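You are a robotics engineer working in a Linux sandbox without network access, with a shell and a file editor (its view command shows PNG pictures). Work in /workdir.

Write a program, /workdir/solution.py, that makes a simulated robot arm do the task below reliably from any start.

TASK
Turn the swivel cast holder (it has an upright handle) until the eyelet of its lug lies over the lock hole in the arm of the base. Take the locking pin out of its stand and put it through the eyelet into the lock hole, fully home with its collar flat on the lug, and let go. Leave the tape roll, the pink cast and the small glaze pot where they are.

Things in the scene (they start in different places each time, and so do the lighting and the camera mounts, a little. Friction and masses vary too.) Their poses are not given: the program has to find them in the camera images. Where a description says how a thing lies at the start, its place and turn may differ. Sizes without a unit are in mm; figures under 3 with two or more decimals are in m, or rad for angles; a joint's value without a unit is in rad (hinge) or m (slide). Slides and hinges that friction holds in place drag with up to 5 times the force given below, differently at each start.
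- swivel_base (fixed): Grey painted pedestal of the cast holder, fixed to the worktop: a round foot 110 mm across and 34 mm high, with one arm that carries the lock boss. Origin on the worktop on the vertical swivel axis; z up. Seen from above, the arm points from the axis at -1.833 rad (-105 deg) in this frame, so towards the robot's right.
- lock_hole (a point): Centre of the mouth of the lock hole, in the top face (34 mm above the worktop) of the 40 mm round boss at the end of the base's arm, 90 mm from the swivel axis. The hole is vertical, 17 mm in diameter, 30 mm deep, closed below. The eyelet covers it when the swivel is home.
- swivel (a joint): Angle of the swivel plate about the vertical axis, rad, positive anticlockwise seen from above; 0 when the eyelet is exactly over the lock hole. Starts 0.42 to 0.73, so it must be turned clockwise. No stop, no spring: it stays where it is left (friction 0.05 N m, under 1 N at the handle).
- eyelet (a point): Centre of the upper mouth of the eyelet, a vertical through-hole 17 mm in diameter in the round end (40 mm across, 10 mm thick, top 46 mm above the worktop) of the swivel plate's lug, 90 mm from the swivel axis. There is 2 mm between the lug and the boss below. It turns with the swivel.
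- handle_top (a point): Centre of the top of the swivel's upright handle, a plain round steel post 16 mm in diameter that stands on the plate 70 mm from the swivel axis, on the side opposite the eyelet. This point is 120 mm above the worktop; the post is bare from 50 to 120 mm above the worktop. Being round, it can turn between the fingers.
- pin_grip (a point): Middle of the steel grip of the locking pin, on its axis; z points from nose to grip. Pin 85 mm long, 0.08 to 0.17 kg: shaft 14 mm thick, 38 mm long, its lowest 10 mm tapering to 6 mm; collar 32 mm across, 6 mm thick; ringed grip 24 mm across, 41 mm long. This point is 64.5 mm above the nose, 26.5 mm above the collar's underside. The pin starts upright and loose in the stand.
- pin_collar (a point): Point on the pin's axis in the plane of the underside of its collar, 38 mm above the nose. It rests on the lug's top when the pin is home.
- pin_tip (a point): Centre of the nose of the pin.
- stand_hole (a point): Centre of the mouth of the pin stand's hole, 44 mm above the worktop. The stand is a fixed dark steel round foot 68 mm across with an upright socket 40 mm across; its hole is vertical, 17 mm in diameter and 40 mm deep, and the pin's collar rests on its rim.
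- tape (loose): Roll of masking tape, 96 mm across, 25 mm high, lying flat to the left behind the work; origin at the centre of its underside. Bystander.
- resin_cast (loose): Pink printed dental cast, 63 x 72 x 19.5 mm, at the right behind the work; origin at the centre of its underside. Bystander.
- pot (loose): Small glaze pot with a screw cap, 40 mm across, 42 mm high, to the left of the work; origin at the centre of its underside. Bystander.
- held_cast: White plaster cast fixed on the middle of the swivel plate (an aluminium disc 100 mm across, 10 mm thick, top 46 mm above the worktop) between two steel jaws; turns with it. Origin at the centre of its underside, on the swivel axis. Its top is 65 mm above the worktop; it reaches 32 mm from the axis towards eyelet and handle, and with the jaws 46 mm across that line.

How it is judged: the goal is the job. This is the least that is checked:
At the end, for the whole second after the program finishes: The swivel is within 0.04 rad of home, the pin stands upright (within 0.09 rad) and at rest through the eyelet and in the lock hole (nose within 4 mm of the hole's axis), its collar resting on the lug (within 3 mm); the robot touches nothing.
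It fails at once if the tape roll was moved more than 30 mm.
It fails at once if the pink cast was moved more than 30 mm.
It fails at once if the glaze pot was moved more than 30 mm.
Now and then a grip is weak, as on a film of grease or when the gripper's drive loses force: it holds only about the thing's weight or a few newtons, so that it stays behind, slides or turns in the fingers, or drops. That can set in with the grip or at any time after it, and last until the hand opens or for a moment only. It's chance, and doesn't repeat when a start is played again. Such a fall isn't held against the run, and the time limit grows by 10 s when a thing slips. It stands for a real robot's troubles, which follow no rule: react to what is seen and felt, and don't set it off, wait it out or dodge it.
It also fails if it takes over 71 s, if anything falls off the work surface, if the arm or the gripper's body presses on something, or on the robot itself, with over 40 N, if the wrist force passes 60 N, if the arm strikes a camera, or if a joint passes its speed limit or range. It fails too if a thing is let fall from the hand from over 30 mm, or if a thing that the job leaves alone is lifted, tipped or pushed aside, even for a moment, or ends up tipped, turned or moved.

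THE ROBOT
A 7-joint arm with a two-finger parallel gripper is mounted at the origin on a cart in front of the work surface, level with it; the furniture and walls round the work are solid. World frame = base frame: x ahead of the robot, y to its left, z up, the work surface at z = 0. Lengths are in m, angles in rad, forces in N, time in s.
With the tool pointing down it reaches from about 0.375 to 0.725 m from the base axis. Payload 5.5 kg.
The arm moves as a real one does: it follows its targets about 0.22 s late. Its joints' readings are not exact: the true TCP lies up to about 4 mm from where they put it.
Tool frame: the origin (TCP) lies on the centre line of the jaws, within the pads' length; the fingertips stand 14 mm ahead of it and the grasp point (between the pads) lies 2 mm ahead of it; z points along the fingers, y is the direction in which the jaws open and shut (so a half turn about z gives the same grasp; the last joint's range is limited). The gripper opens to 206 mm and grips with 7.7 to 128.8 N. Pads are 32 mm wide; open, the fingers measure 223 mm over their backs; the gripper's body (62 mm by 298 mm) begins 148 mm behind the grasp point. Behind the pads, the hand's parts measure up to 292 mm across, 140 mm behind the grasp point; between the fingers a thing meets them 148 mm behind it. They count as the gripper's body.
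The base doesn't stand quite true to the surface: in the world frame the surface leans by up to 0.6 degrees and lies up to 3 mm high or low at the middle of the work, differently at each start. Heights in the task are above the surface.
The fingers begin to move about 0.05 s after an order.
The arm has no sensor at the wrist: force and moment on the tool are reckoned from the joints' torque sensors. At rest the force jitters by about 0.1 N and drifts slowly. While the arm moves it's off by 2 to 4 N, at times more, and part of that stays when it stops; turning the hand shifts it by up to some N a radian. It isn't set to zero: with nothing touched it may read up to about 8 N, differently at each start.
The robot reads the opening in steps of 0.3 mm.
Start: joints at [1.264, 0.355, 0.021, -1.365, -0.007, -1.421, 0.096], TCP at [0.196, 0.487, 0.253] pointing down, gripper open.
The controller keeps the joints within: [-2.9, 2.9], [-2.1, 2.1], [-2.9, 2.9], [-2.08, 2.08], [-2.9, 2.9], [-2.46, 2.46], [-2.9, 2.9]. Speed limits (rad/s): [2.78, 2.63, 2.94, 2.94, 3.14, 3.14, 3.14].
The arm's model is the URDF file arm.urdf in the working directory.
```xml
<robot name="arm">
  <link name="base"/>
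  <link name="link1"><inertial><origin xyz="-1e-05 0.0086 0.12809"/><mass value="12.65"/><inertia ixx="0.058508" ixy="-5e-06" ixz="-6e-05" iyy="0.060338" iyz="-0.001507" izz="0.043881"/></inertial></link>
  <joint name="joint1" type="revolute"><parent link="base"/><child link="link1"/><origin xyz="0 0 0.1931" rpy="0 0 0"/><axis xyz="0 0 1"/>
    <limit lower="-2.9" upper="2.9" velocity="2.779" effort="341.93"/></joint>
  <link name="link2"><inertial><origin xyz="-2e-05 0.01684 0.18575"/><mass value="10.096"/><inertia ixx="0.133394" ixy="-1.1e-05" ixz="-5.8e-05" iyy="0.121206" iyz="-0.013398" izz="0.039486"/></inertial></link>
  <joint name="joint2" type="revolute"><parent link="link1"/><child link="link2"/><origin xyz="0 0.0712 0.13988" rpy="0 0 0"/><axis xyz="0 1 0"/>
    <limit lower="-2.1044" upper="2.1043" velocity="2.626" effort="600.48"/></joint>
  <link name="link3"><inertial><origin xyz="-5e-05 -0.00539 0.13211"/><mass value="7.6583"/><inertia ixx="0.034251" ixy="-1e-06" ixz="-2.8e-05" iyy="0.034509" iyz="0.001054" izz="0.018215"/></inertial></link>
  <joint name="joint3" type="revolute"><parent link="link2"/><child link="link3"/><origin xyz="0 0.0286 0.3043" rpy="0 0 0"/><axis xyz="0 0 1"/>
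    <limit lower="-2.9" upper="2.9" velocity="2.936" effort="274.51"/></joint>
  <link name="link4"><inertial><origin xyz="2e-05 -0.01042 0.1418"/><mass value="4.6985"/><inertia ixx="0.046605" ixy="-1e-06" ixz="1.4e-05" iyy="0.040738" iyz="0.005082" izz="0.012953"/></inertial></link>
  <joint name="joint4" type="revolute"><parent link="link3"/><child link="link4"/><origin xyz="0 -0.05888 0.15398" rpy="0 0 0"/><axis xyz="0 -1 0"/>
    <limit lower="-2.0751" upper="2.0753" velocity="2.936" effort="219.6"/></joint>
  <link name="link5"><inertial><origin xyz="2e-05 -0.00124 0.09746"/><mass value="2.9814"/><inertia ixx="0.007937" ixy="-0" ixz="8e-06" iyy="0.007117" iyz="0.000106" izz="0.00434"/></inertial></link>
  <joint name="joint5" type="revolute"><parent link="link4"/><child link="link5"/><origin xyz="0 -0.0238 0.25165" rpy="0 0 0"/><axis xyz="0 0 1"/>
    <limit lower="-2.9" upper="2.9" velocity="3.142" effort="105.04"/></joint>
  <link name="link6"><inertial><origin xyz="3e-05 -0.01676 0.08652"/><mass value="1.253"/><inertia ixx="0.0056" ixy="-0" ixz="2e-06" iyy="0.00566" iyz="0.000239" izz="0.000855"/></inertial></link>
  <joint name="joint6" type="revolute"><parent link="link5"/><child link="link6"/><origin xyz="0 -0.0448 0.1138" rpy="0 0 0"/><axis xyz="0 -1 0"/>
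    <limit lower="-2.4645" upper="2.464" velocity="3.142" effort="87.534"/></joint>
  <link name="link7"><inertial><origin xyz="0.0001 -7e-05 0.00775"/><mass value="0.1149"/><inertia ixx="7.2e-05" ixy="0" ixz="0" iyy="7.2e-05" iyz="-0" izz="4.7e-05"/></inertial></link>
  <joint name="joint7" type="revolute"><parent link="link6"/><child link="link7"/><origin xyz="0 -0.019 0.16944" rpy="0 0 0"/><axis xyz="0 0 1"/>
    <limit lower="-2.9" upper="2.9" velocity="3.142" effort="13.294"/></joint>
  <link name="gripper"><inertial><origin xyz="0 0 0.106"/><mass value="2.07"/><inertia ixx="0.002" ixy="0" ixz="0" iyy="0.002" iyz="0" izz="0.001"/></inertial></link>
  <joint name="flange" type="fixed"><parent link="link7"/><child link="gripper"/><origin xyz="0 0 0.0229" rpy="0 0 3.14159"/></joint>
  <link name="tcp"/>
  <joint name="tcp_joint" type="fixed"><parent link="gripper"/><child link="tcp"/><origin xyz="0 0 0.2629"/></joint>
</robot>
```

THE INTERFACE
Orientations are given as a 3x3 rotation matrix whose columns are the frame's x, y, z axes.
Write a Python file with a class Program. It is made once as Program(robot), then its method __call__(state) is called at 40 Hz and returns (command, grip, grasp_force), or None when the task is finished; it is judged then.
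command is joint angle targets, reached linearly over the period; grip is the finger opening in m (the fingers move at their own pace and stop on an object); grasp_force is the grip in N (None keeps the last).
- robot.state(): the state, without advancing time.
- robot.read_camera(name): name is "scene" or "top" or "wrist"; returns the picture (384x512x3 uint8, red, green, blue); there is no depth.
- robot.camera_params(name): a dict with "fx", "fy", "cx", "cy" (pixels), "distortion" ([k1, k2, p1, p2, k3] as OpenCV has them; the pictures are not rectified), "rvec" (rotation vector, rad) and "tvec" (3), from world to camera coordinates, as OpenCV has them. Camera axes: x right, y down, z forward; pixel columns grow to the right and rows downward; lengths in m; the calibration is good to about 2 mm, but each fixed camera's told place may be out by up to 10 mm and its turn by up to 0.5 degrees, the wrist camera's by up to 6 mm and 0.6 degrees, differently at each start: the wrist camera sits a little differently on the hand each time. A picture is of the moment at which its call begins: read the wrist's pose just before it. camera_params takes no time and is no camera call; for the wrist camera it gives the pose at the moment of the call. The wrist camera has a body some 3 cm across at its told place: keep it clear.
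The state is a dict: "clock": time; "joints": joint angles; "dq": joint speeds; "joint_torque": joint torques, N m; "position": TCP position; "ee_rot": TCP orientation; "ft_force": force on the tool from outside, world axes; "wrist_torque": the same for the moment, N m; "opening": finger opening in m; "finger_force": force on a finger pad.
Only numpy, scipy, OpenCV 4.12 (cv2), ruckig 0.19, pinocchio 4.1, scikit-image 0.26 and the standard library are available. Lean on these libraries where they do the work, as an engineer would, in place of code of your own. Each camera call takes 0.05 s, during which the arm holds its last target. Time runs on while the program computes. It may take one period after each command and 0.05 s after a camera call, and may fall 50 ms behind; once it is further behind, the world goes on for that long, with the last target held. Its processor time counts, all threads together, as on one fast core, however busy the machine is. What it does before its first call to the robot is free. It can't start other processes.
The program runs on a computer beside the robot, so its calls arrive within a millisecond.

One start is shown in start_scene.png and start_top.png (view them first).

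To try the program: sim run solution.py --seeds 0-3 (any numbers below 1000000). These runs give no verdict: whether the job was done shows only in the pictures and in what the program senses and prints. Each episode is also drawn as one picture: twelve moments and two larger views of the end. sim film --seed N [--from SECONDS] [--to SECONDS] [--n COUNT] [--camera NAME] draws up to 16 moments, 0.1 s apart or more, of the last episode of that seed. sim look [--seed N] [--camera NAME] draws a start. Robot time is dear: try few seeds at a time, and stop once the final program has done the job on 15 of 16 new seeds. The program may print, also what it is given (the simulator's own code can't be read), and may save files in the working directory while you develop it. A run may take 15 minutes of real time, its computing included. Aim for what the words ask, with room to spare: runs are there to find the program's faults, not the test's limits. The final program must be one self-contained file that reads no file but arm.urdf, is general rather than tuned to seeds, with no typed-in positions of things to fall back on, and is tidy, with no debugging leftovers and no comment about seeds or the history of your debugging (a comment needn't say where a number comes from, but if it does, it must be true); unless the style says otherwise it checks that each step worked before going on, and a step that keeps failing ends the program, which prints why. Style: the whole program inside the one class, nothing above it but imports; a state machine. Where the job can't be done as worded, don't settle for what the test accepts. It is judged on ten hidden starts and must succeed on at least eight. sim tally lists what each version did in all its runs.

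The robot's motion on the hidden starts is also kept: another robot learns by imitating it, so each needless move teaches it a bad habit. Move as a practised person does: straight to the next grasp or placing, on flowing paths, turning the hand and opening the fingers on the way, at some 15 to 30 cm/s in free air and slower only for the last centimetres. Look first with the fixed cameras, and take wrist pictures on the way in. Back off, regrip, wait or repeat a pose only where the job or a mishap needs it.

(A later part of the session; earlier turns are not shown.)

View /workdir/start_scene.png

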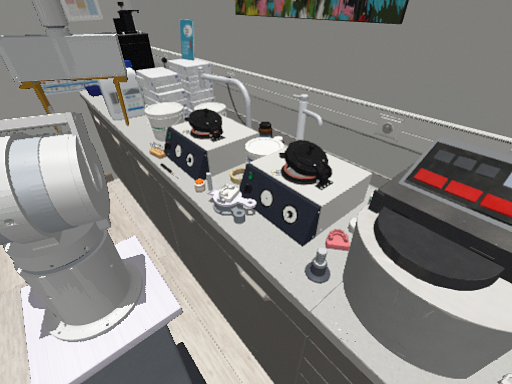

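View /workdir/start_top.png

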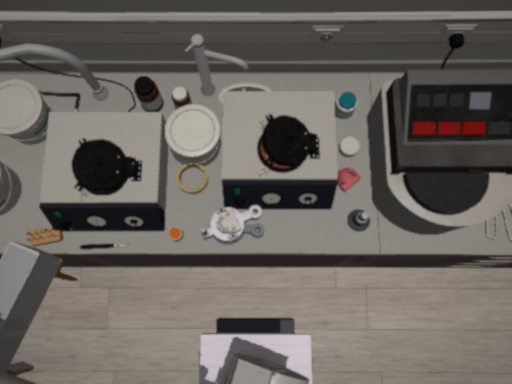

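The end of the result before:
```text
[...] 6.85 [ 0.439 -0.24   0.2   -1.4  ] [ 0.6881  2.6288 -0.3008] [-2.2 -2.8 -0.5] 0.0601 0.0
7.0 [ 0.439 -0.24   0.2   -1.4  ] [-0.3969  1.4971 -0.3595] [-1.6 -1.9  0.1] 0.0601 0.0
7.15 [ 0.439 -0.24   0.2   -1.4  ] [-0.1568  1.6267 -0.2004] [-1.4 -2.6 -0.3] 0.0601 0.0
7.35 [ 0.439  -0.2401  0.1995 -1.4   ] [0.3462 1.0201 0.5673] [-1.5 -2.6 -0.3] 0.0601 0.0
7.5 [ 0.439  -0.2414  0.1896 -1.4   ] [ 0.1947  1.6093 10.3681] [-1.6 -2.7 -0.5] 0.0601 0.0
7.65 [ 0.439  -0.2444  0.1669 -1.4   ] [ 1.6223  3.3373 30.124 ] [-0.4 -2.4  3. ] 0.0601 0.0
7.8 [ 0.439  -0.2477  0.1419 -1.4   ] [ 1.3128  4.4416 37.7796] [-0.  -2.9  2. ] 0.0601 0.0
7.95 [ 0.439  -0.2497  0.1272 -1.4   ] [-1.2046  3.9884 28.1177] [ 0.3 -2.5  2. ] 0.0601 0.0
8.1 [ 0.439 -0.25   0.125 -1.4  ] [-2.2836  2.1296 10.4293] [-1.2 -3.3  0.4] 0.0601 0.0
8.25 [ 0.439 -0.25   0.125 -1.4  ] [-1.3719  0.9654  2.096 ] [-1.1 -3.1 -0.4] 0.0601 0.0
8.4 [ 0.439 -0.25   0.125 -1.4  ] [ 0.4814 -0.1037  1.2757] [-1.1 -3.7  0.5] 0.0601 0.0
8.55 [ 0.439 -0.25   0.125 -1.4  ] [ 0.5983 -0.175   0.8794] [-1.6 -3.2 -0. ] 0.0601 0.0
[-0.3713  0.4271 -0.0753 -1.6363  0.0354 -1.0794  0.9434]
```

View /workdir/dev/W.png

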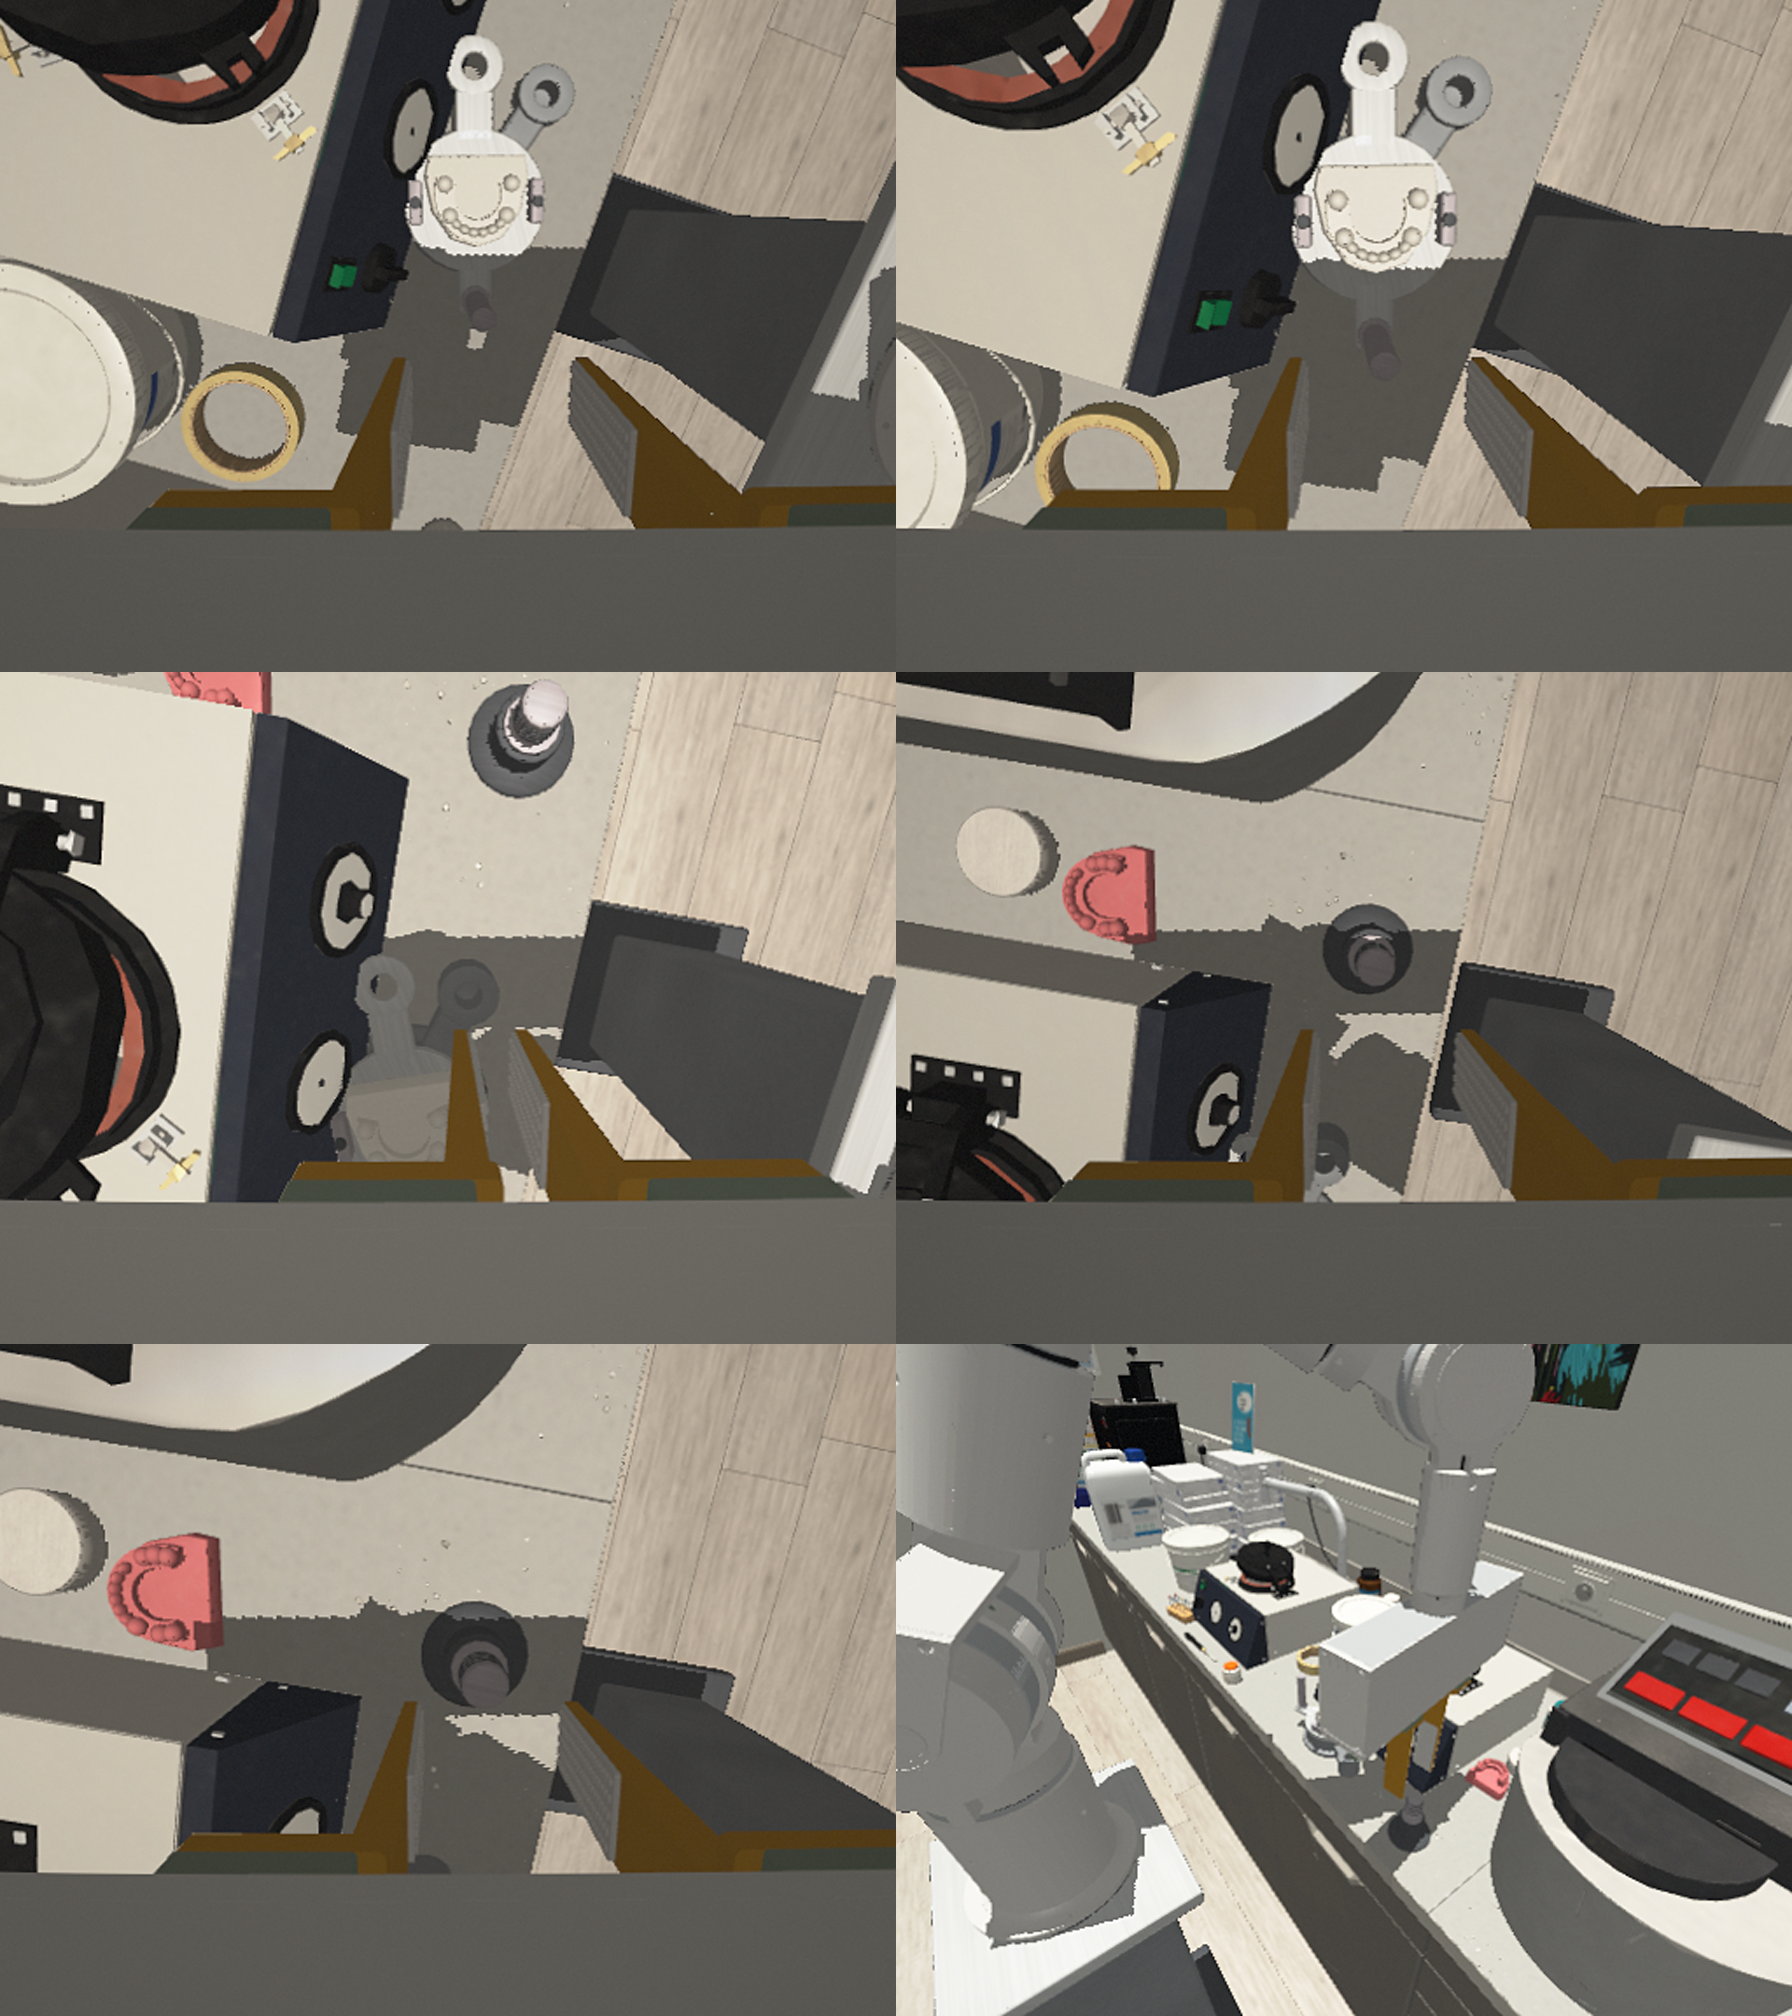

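```bash
cd /workdir; python - <<'E'
import pickle,cv2,numpy as np
log,P=pickle.load(open('dev/explore.pkl','rb'))
def z(im,x,y,w,h,k,g=1): return cv2.resize((255*(im[y:y+h,x:x+w,::-1]/255.)**g).astype(np.uint8),None,fx=k,fy=k,interpolation=cv2.INTER_CUBIC)
a=z(P[3][3],205,0,150,225,5)
b=z(P[4][3],250,0,90,75,7); c=z(P[6][3],230,135,90,75,7,.5)
r=np.vstack([b,c,np.zeros((75,630,3),np.uint8)])
cv2.imwrite('dev/W.png',np.hstack([a,r]))
cv2.imwrite('dev/S.png',np.vstack([z(P[3][3],170,190,280,120,6,.7),z(P[4][3],150,190,280,120,6,.7)]))
E
```

View /workdir/dev/W.png

View /workdir/dev/S.png

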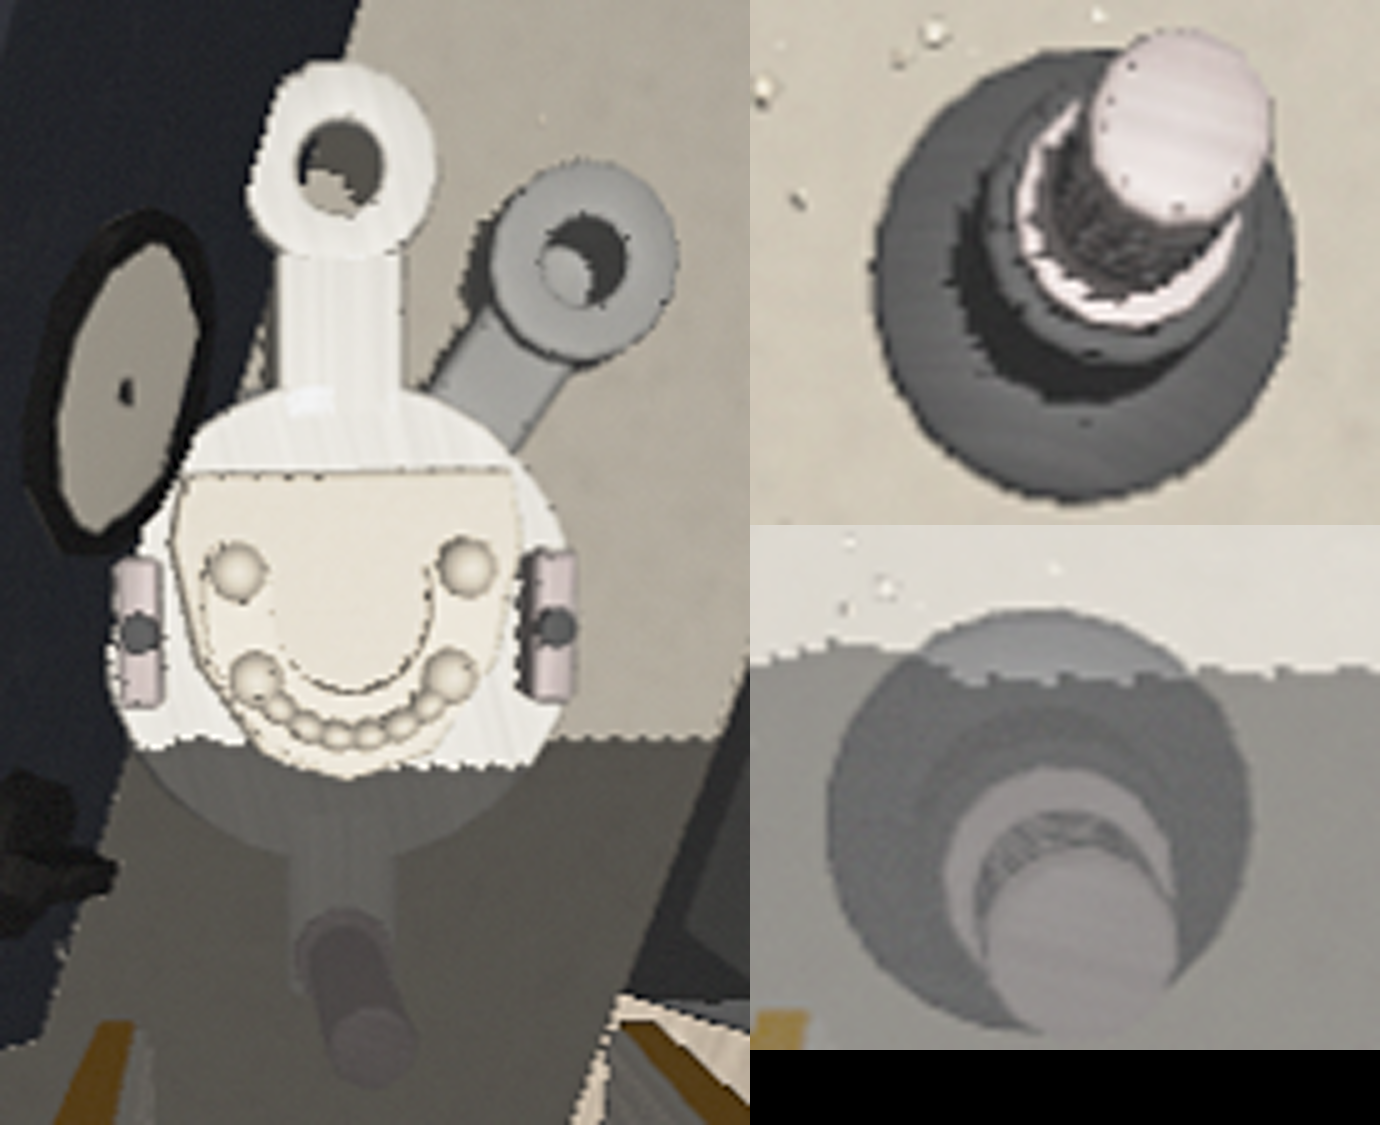

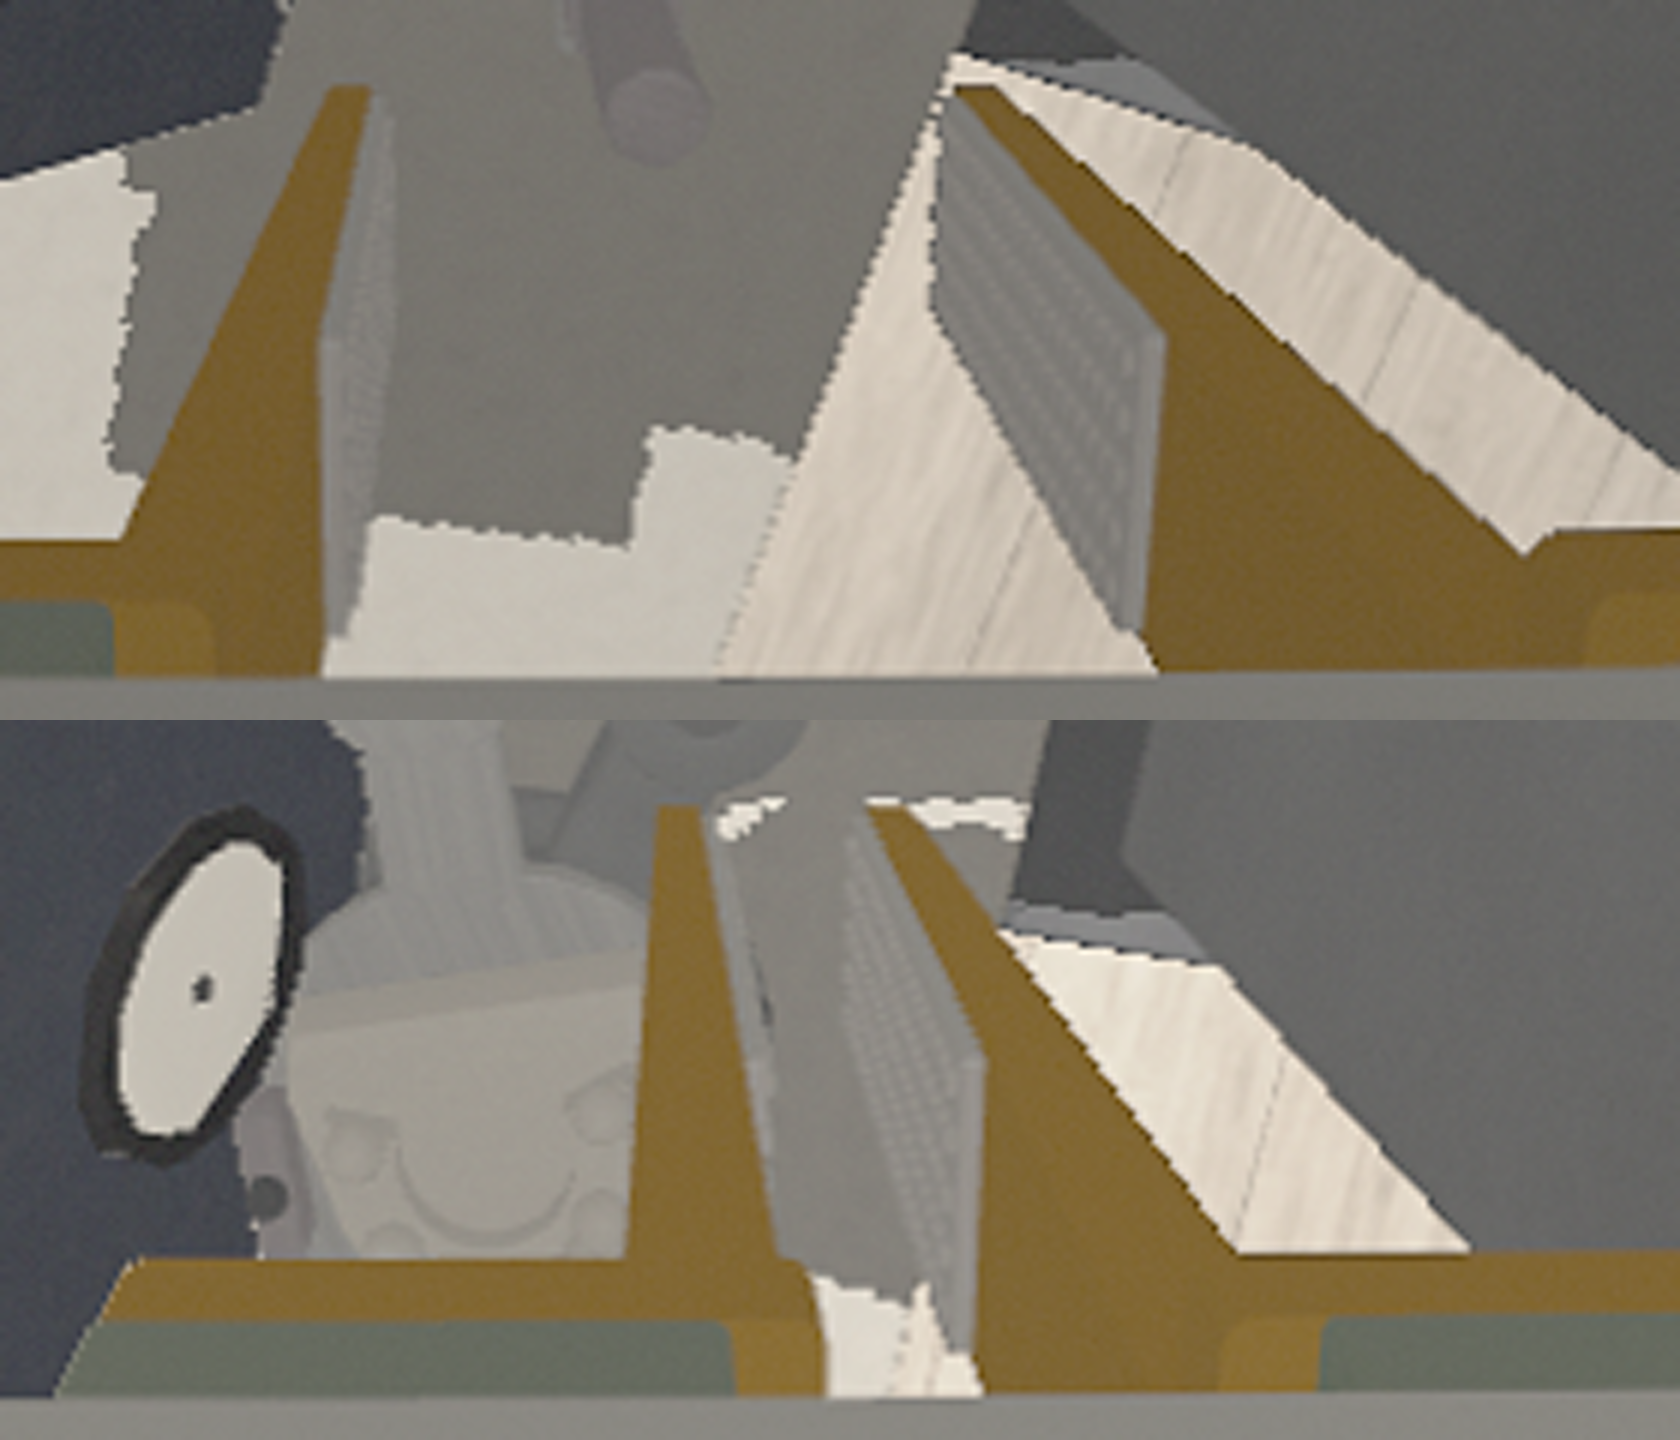

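```bash
cd /workdir; cat > dev/coarse.py <<'E'
import pickle,cv2,numpy as np,glob,time
cv2.setNumThreads(1)
def project(cam,P):
    R=cv2.Rodrigues(cam['rvec'])[0]; c=P@R.T+cam['tvec']; n=c[...,:2]/c[...,2:]
    n=n*(1+cam['distortion'][0]*(n**2).sum(-1,keepdims=True))
    return n*[cam['fx'],cam['fy']]+[cam['cx'],cam['cy']]
def rings(L,cam,xs,ys,z,radii):
    step=xs[1]-xs[0]
    X,Y=np.meshgrid(xs,ys,indexing='ij')
    uv=project(cam,np.dstack([X,Y,np.full_like(X,z)])).astype(np.float32)
    im=cv2.remap(L,uv,None,cv2.INTER_LINEAR,borderMode=cv2.BORDER_REPLICATE)
    gx=cv2.Sobel(im,-1,0,1)/8; gy=cv2.Sobel(im,-1,1,0)/8
    g=(gx+1j*gy); e=(np.abs(g)**2).mean(-1)+0.015**2
    f2=(g**2).mean(-1)/e; f1=g.mean(-1)/np.sqrt(e)
    out=[]
    for r,sign in radii:
        n=int(r/step)+2; d=np.arange(-n,n+1)[:,None]+1j*np.arange(-n,n+1)
        w=np.exp(-.5*((abs(d)-r/step)/.6)**2); w/=w.sum()
        k=w*np.exp(1j*np.angle(d)*(1 if sign else 2))*(sign or 1); f=f1 if sign else f2
        out.append(cv2.filter2D(f.real.copy(),-1,k.real,borderType=cv2.BORDER_CONSTANT)+cv2.filter2D(f.imag.copy(),-1,k.imag,borderType=cv2.BORDER_CONSTANT))
    return out
def shift(m,d,step): 
    return cv2.warpAffine(m,np.float32([[1,0,-d[1]/step],[0,1,-d[0]/step]]),m.shape[::-1])
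def peak(m,xs,ys):
    i,j=np.unravel_index(m.argmax(),m.shape); m2=m.copy(); m2[max(i-12,0):i+13,max(j-12,0):j+13]=-9
    return i,j,m[i,j],m2.max()
def detect(img,cam):
    step=.0025; xs=np.arange(.30,.80,step); ys=np.arange(-.55,.55,step)
    L=np.log(img.astype(np.float32)+12)
    disc,lug,eye=rings(L,cam,xs,ys,.046,[(.05,0),(.02,0),(.0085,1)])
    boss,hole=rings(L,cam,xs,ys,.034,[(.02,0),(.0085,1)])
    A=np.arange(-2.4,-.5,.04); u=lambda a:np.array([np.cos(a),np.sin(a)])
    E=np.array([shift(lug+.5*eye,.09*u(a),step) for a in A]); B=np.array([shift(boss+.5*hole,.09*u(a),step) for a in A])
    S=np.array([B[i]+E[i+9:i+21].max(0) for i in range(len(A)-20)])
    i,j,s,s2=peak(S.max(0)+2*disc,xs,ys); b=S[:,i,j].argmax(); e=b+9+E[b+9:b+21,i,j].argmax()
    foot,=rings(L,cam,xs,ys,.005,[(.034,1)]); top,=rings(L,cam,xs,ys,.091,[(.012,-1)]); col,=rings(L,cam,xs,ys,.05,[(.016,-1)])
    k,l,t,t2=peak(2*foot+cv2.dilate(top,np.ones((3,3)))+col*.5,xs,ys)
    return (xs[i],ys[j],A[b],A[e],s,s2),(xs[k],ys[l],t,t2)
if __name__=='__main__':
    D=[pickle.load(open(f'dev/probe_{k}.pkl','rb'))['top'] for k in range(6)]
    mean={k:np.mean([d[0][k] for d in D],0) for k in D[0][0]}
    D+=[(mean,cv2.imread(f)[...,::-1].copy()) for f in sorted(glob.glob('dev/looks/top*'))]
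    out=[]
    for n,(cam,img) in enumerate(D):
        t=time.time(); a,b=detect(img,cam); print(n,np.round(a,3),np.round(b,3),round(time.time()-t,2))
        v=img[...,::-1].copy(); u=lambda a:np.array([np.cos(a),np.sin(a),0]); c=np.array([a[0],a[1],.046])
        v=cv2.resize(v,None,fx=1.5,fy=1.5)
        for P in (c,c+.09*u(a[3]),c+.09*u(a[2])-[0,0,.012],np.array([b[0],b[1],.091])):
            cv2.circle(v,tuple(np.int32(project(cam,P)*1.5+.5)),2,(0,0,255),-1)
        out.append(v[247:405,240:600])
    out+= [out[0]*0]*4
    cv2.imwrite('dev/T.png',np.vstack([np.hstack(out[i:i+5]) for i in range(0,50,5)]))
E
python dev/coarse.py
```

View /workdir/dev/T.png

```text
0 [ 0.455  0.075 -1.76  -1.32   3.272  2.207] [ 0.508 -0.275  2.51   1.681] 2.67
1 [ 0.473  0.092 -1.96  -1.44   2.835  2.165] [ 0.45  -0.16   3.276  1.704] 0.48
2 [ 0.478 -0.025 -1.84  -1.24   3.303  2.018] [ 0.448 -0.273  2.947  1.62 ] 0.33
3 [ 0.478 -0.018 -1.92  -1.24   3.574  2.092] [ 0.44  -0.253  2.952  1.773] 0.32
4 [ 0.468 -0.013 -1.84  -1.16   2.883  2.053] [ 0.49  -0.293  2.571  1.675] 0.33
5 [ 0.465  0.087 -1.88  -1.24   3.301  2.026] [ 0.44  -0.23   3.036  1.794] 0.34
6 [ 0.463 -0.013 -1.84  -1.32   3.342  2.318] [ 0.453 -0.298  2.717  1.859] 0.43
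7 [ 0.468  0.007 -1.76  -1.28   3.221  2.033] [ 0.473 -0.218  2.58   1.773] 0.51
8 [ 0.485 -0.01  -1.84  -1.2    3.065  1.921] [ 0.46  -0.33   2.785  1.721] 0.34
9 [ 0.448  0.022 -1.84  -1.28   3.343  1.967] [ 0.43  -0.23   3.058  1.754] 0.34
10 [ 0.48   0.05  -1.84  -1.24   3.257  1.947] [ 0.41  -0.293  2.763  1.825] 0.36
11 [ 0.478  0.085 -1.8   -1.24   3.058  2.543] [ 0.493 -0.305  2.556  1.759] 0.34
12 [ 0.465 -0.03  -1.84  -1.16   2.529  2.136] [ 0.485 -0.275  2.756  1.828] 0.57
13 [ 0.463  0.015 -1.88  -1.28   3.27   1.92 ] [ 0.433 -0.333  2.695  1.836] 0.84
14 [ 0.483  0.035 -1.96  -1.48   3.549  2.301] [ 0.408 -0.308  2.834  1.81 ] 0.49
15 [ 0.448  0.075 -1.88  -1.28   3.337  2.217] [ 0.413 -0.305  2.779  1.797] 0.61
16 [ 0.463  0.08  -1.88  -1.36   3.454  2.371] [ 0.418 -0.21   3.163  1.6  ] 0.46
17 [ 0.443 -0.043 -1.88  -1.24   2.886  2.028] [ 0.41  -0.31   2.858  1.677] 0.55
18 [ 0.453  0.005 -1.84  -1.28   3.471  2.213] [ 0.415 -0.295  2.832  1.789] 1.02
19 [ 0.468 -0.025 -1.88  -1.32   3.212  2.355] [ 0.495 -0.3    2.588  1.71 ] 0.57
20 [ 0.47  -0.035 -1.8   -1.24   3.177  1.911] [ 0.453 -0.275  2.848  1.612] 0.48
21 [ 0.465  0.035 -1.84  -1.4    3.087  1.972] [ 0.413 -0.333  2.553  1.85 ] 0.39
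22 [ 0.44   0.035 -1.88  -1.44   3.144  2.056] [ 0.423 -0.303  2.743  1.676] 0.54
23 [ 0.473 -0.058 -1.88  -1.48   3.172  2.257] [ 0.425 -0.313  2.925  1.669] 0.61
24 [ 0.458 -0.028 -1.8   -1.4    3.359  2.355] [ 0.435 -0.293  2.659  1.639] 0.43
25 [ 0.453  0.112 -1.84  -1.36   3.207  1.963] [ 0.513 -0.278  2.813  1.803] 0.44
26 [ 0.485 -0.033 -1.72  -1.12   2.726  1.854] [ 0.46  -0.245  3.02   1.731] 0.42
27 [ 0.463  0.005 -1.68  -1.08   3.404  1.901] [ 0.503 -0.283  2.555  1.648] 0.39
28 [ 0.483 -0.018 -1.8   -1.16   3.326  2.35 ] [ 0.473 -0.308  2.601  1.602] 0.48
29 [ 0.485 -0.043 -1.88  -1.4    3.651  2.514] [ 0.573 -0.283  2.616  1.787] 0.68
30 [ 0.46   0.06  -1.88  -1.32   2.912  1.956] [ 0.425 -0.31   2.772  1.811] 0.37
31 [ 0.483  0.065 -1.76  -1.12   3.137  2.233] [ 0.453 -0.293  2.934  1.714] 0.5
32 [ 0.47   0.025 -1.8   -1.2    3.505  2.817] [ 0.475 -0.308  2.838  1.68 ] 0.52
33 [ 0.465 -0.033 -1.76  -1.24   3.412  2.046] [ 0.48  -0.283  2.835  1.77 ] 0.37
34 [ 0.483  0.01  -1.68  -1.24   3.555  1.972] [ 0.47  -0.26   2.873  1.603] 0.49
35 [ 0.463  0.02  -1.84  -1.28   3.25   1.988] [ 0.463 -0.275  2.661  1.757] 0.51
36 [ 0.485 -0.03  -1.72  -1.08   3.532  2.189] [ 0.528 -0.285  2.698  1.957] 0.47
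37 [ 0.488  0.032 -1.96  -1.52   3.212  1.934] [ 0.485 -0.23   2.342  1.744] 0.4
38 [ 0.483  0.072 -1.76  -1.04   2.675  1.911] [ 0.513 -0.29   2.712  1.852] 0.52
39 [ 0.465  0.09  -1.72  -1.04   2.208  1.922] [ 0.478 -0.315  2.755  1.622] 0.49
40 [ 0.463  0.015 -1.88  -1.4    3.241  2.137] [ 0.425 -0.243  3.07   1.71 ] 2.89
41 [ 0.478  0.067 -1.88  -1.32   3.302  2.437] [ 0.443 -0.318  2.72   1.561] 0.41
42 [ 0.463 -0.038 -1.92  -1.2    3.18   2.309] [ 0.445 -0.24   3.011  1.696] 0.45
43 [ 0.463  0.095 -1.88  -1.32   3.292  1.98 ] [ 0.463 -0.195  3.2    1.844] 0.44
44 [ 0.455  0.07  -1.72  -1.04   2.757  1.911] [ 0.468 -0.32   2.602  1.798] 0.46
45 [ 0.45  -0.03  -1.92  -1.36   3.122  2.221] [ 0.413 -0.26   2.983  1.664] 0.58
```

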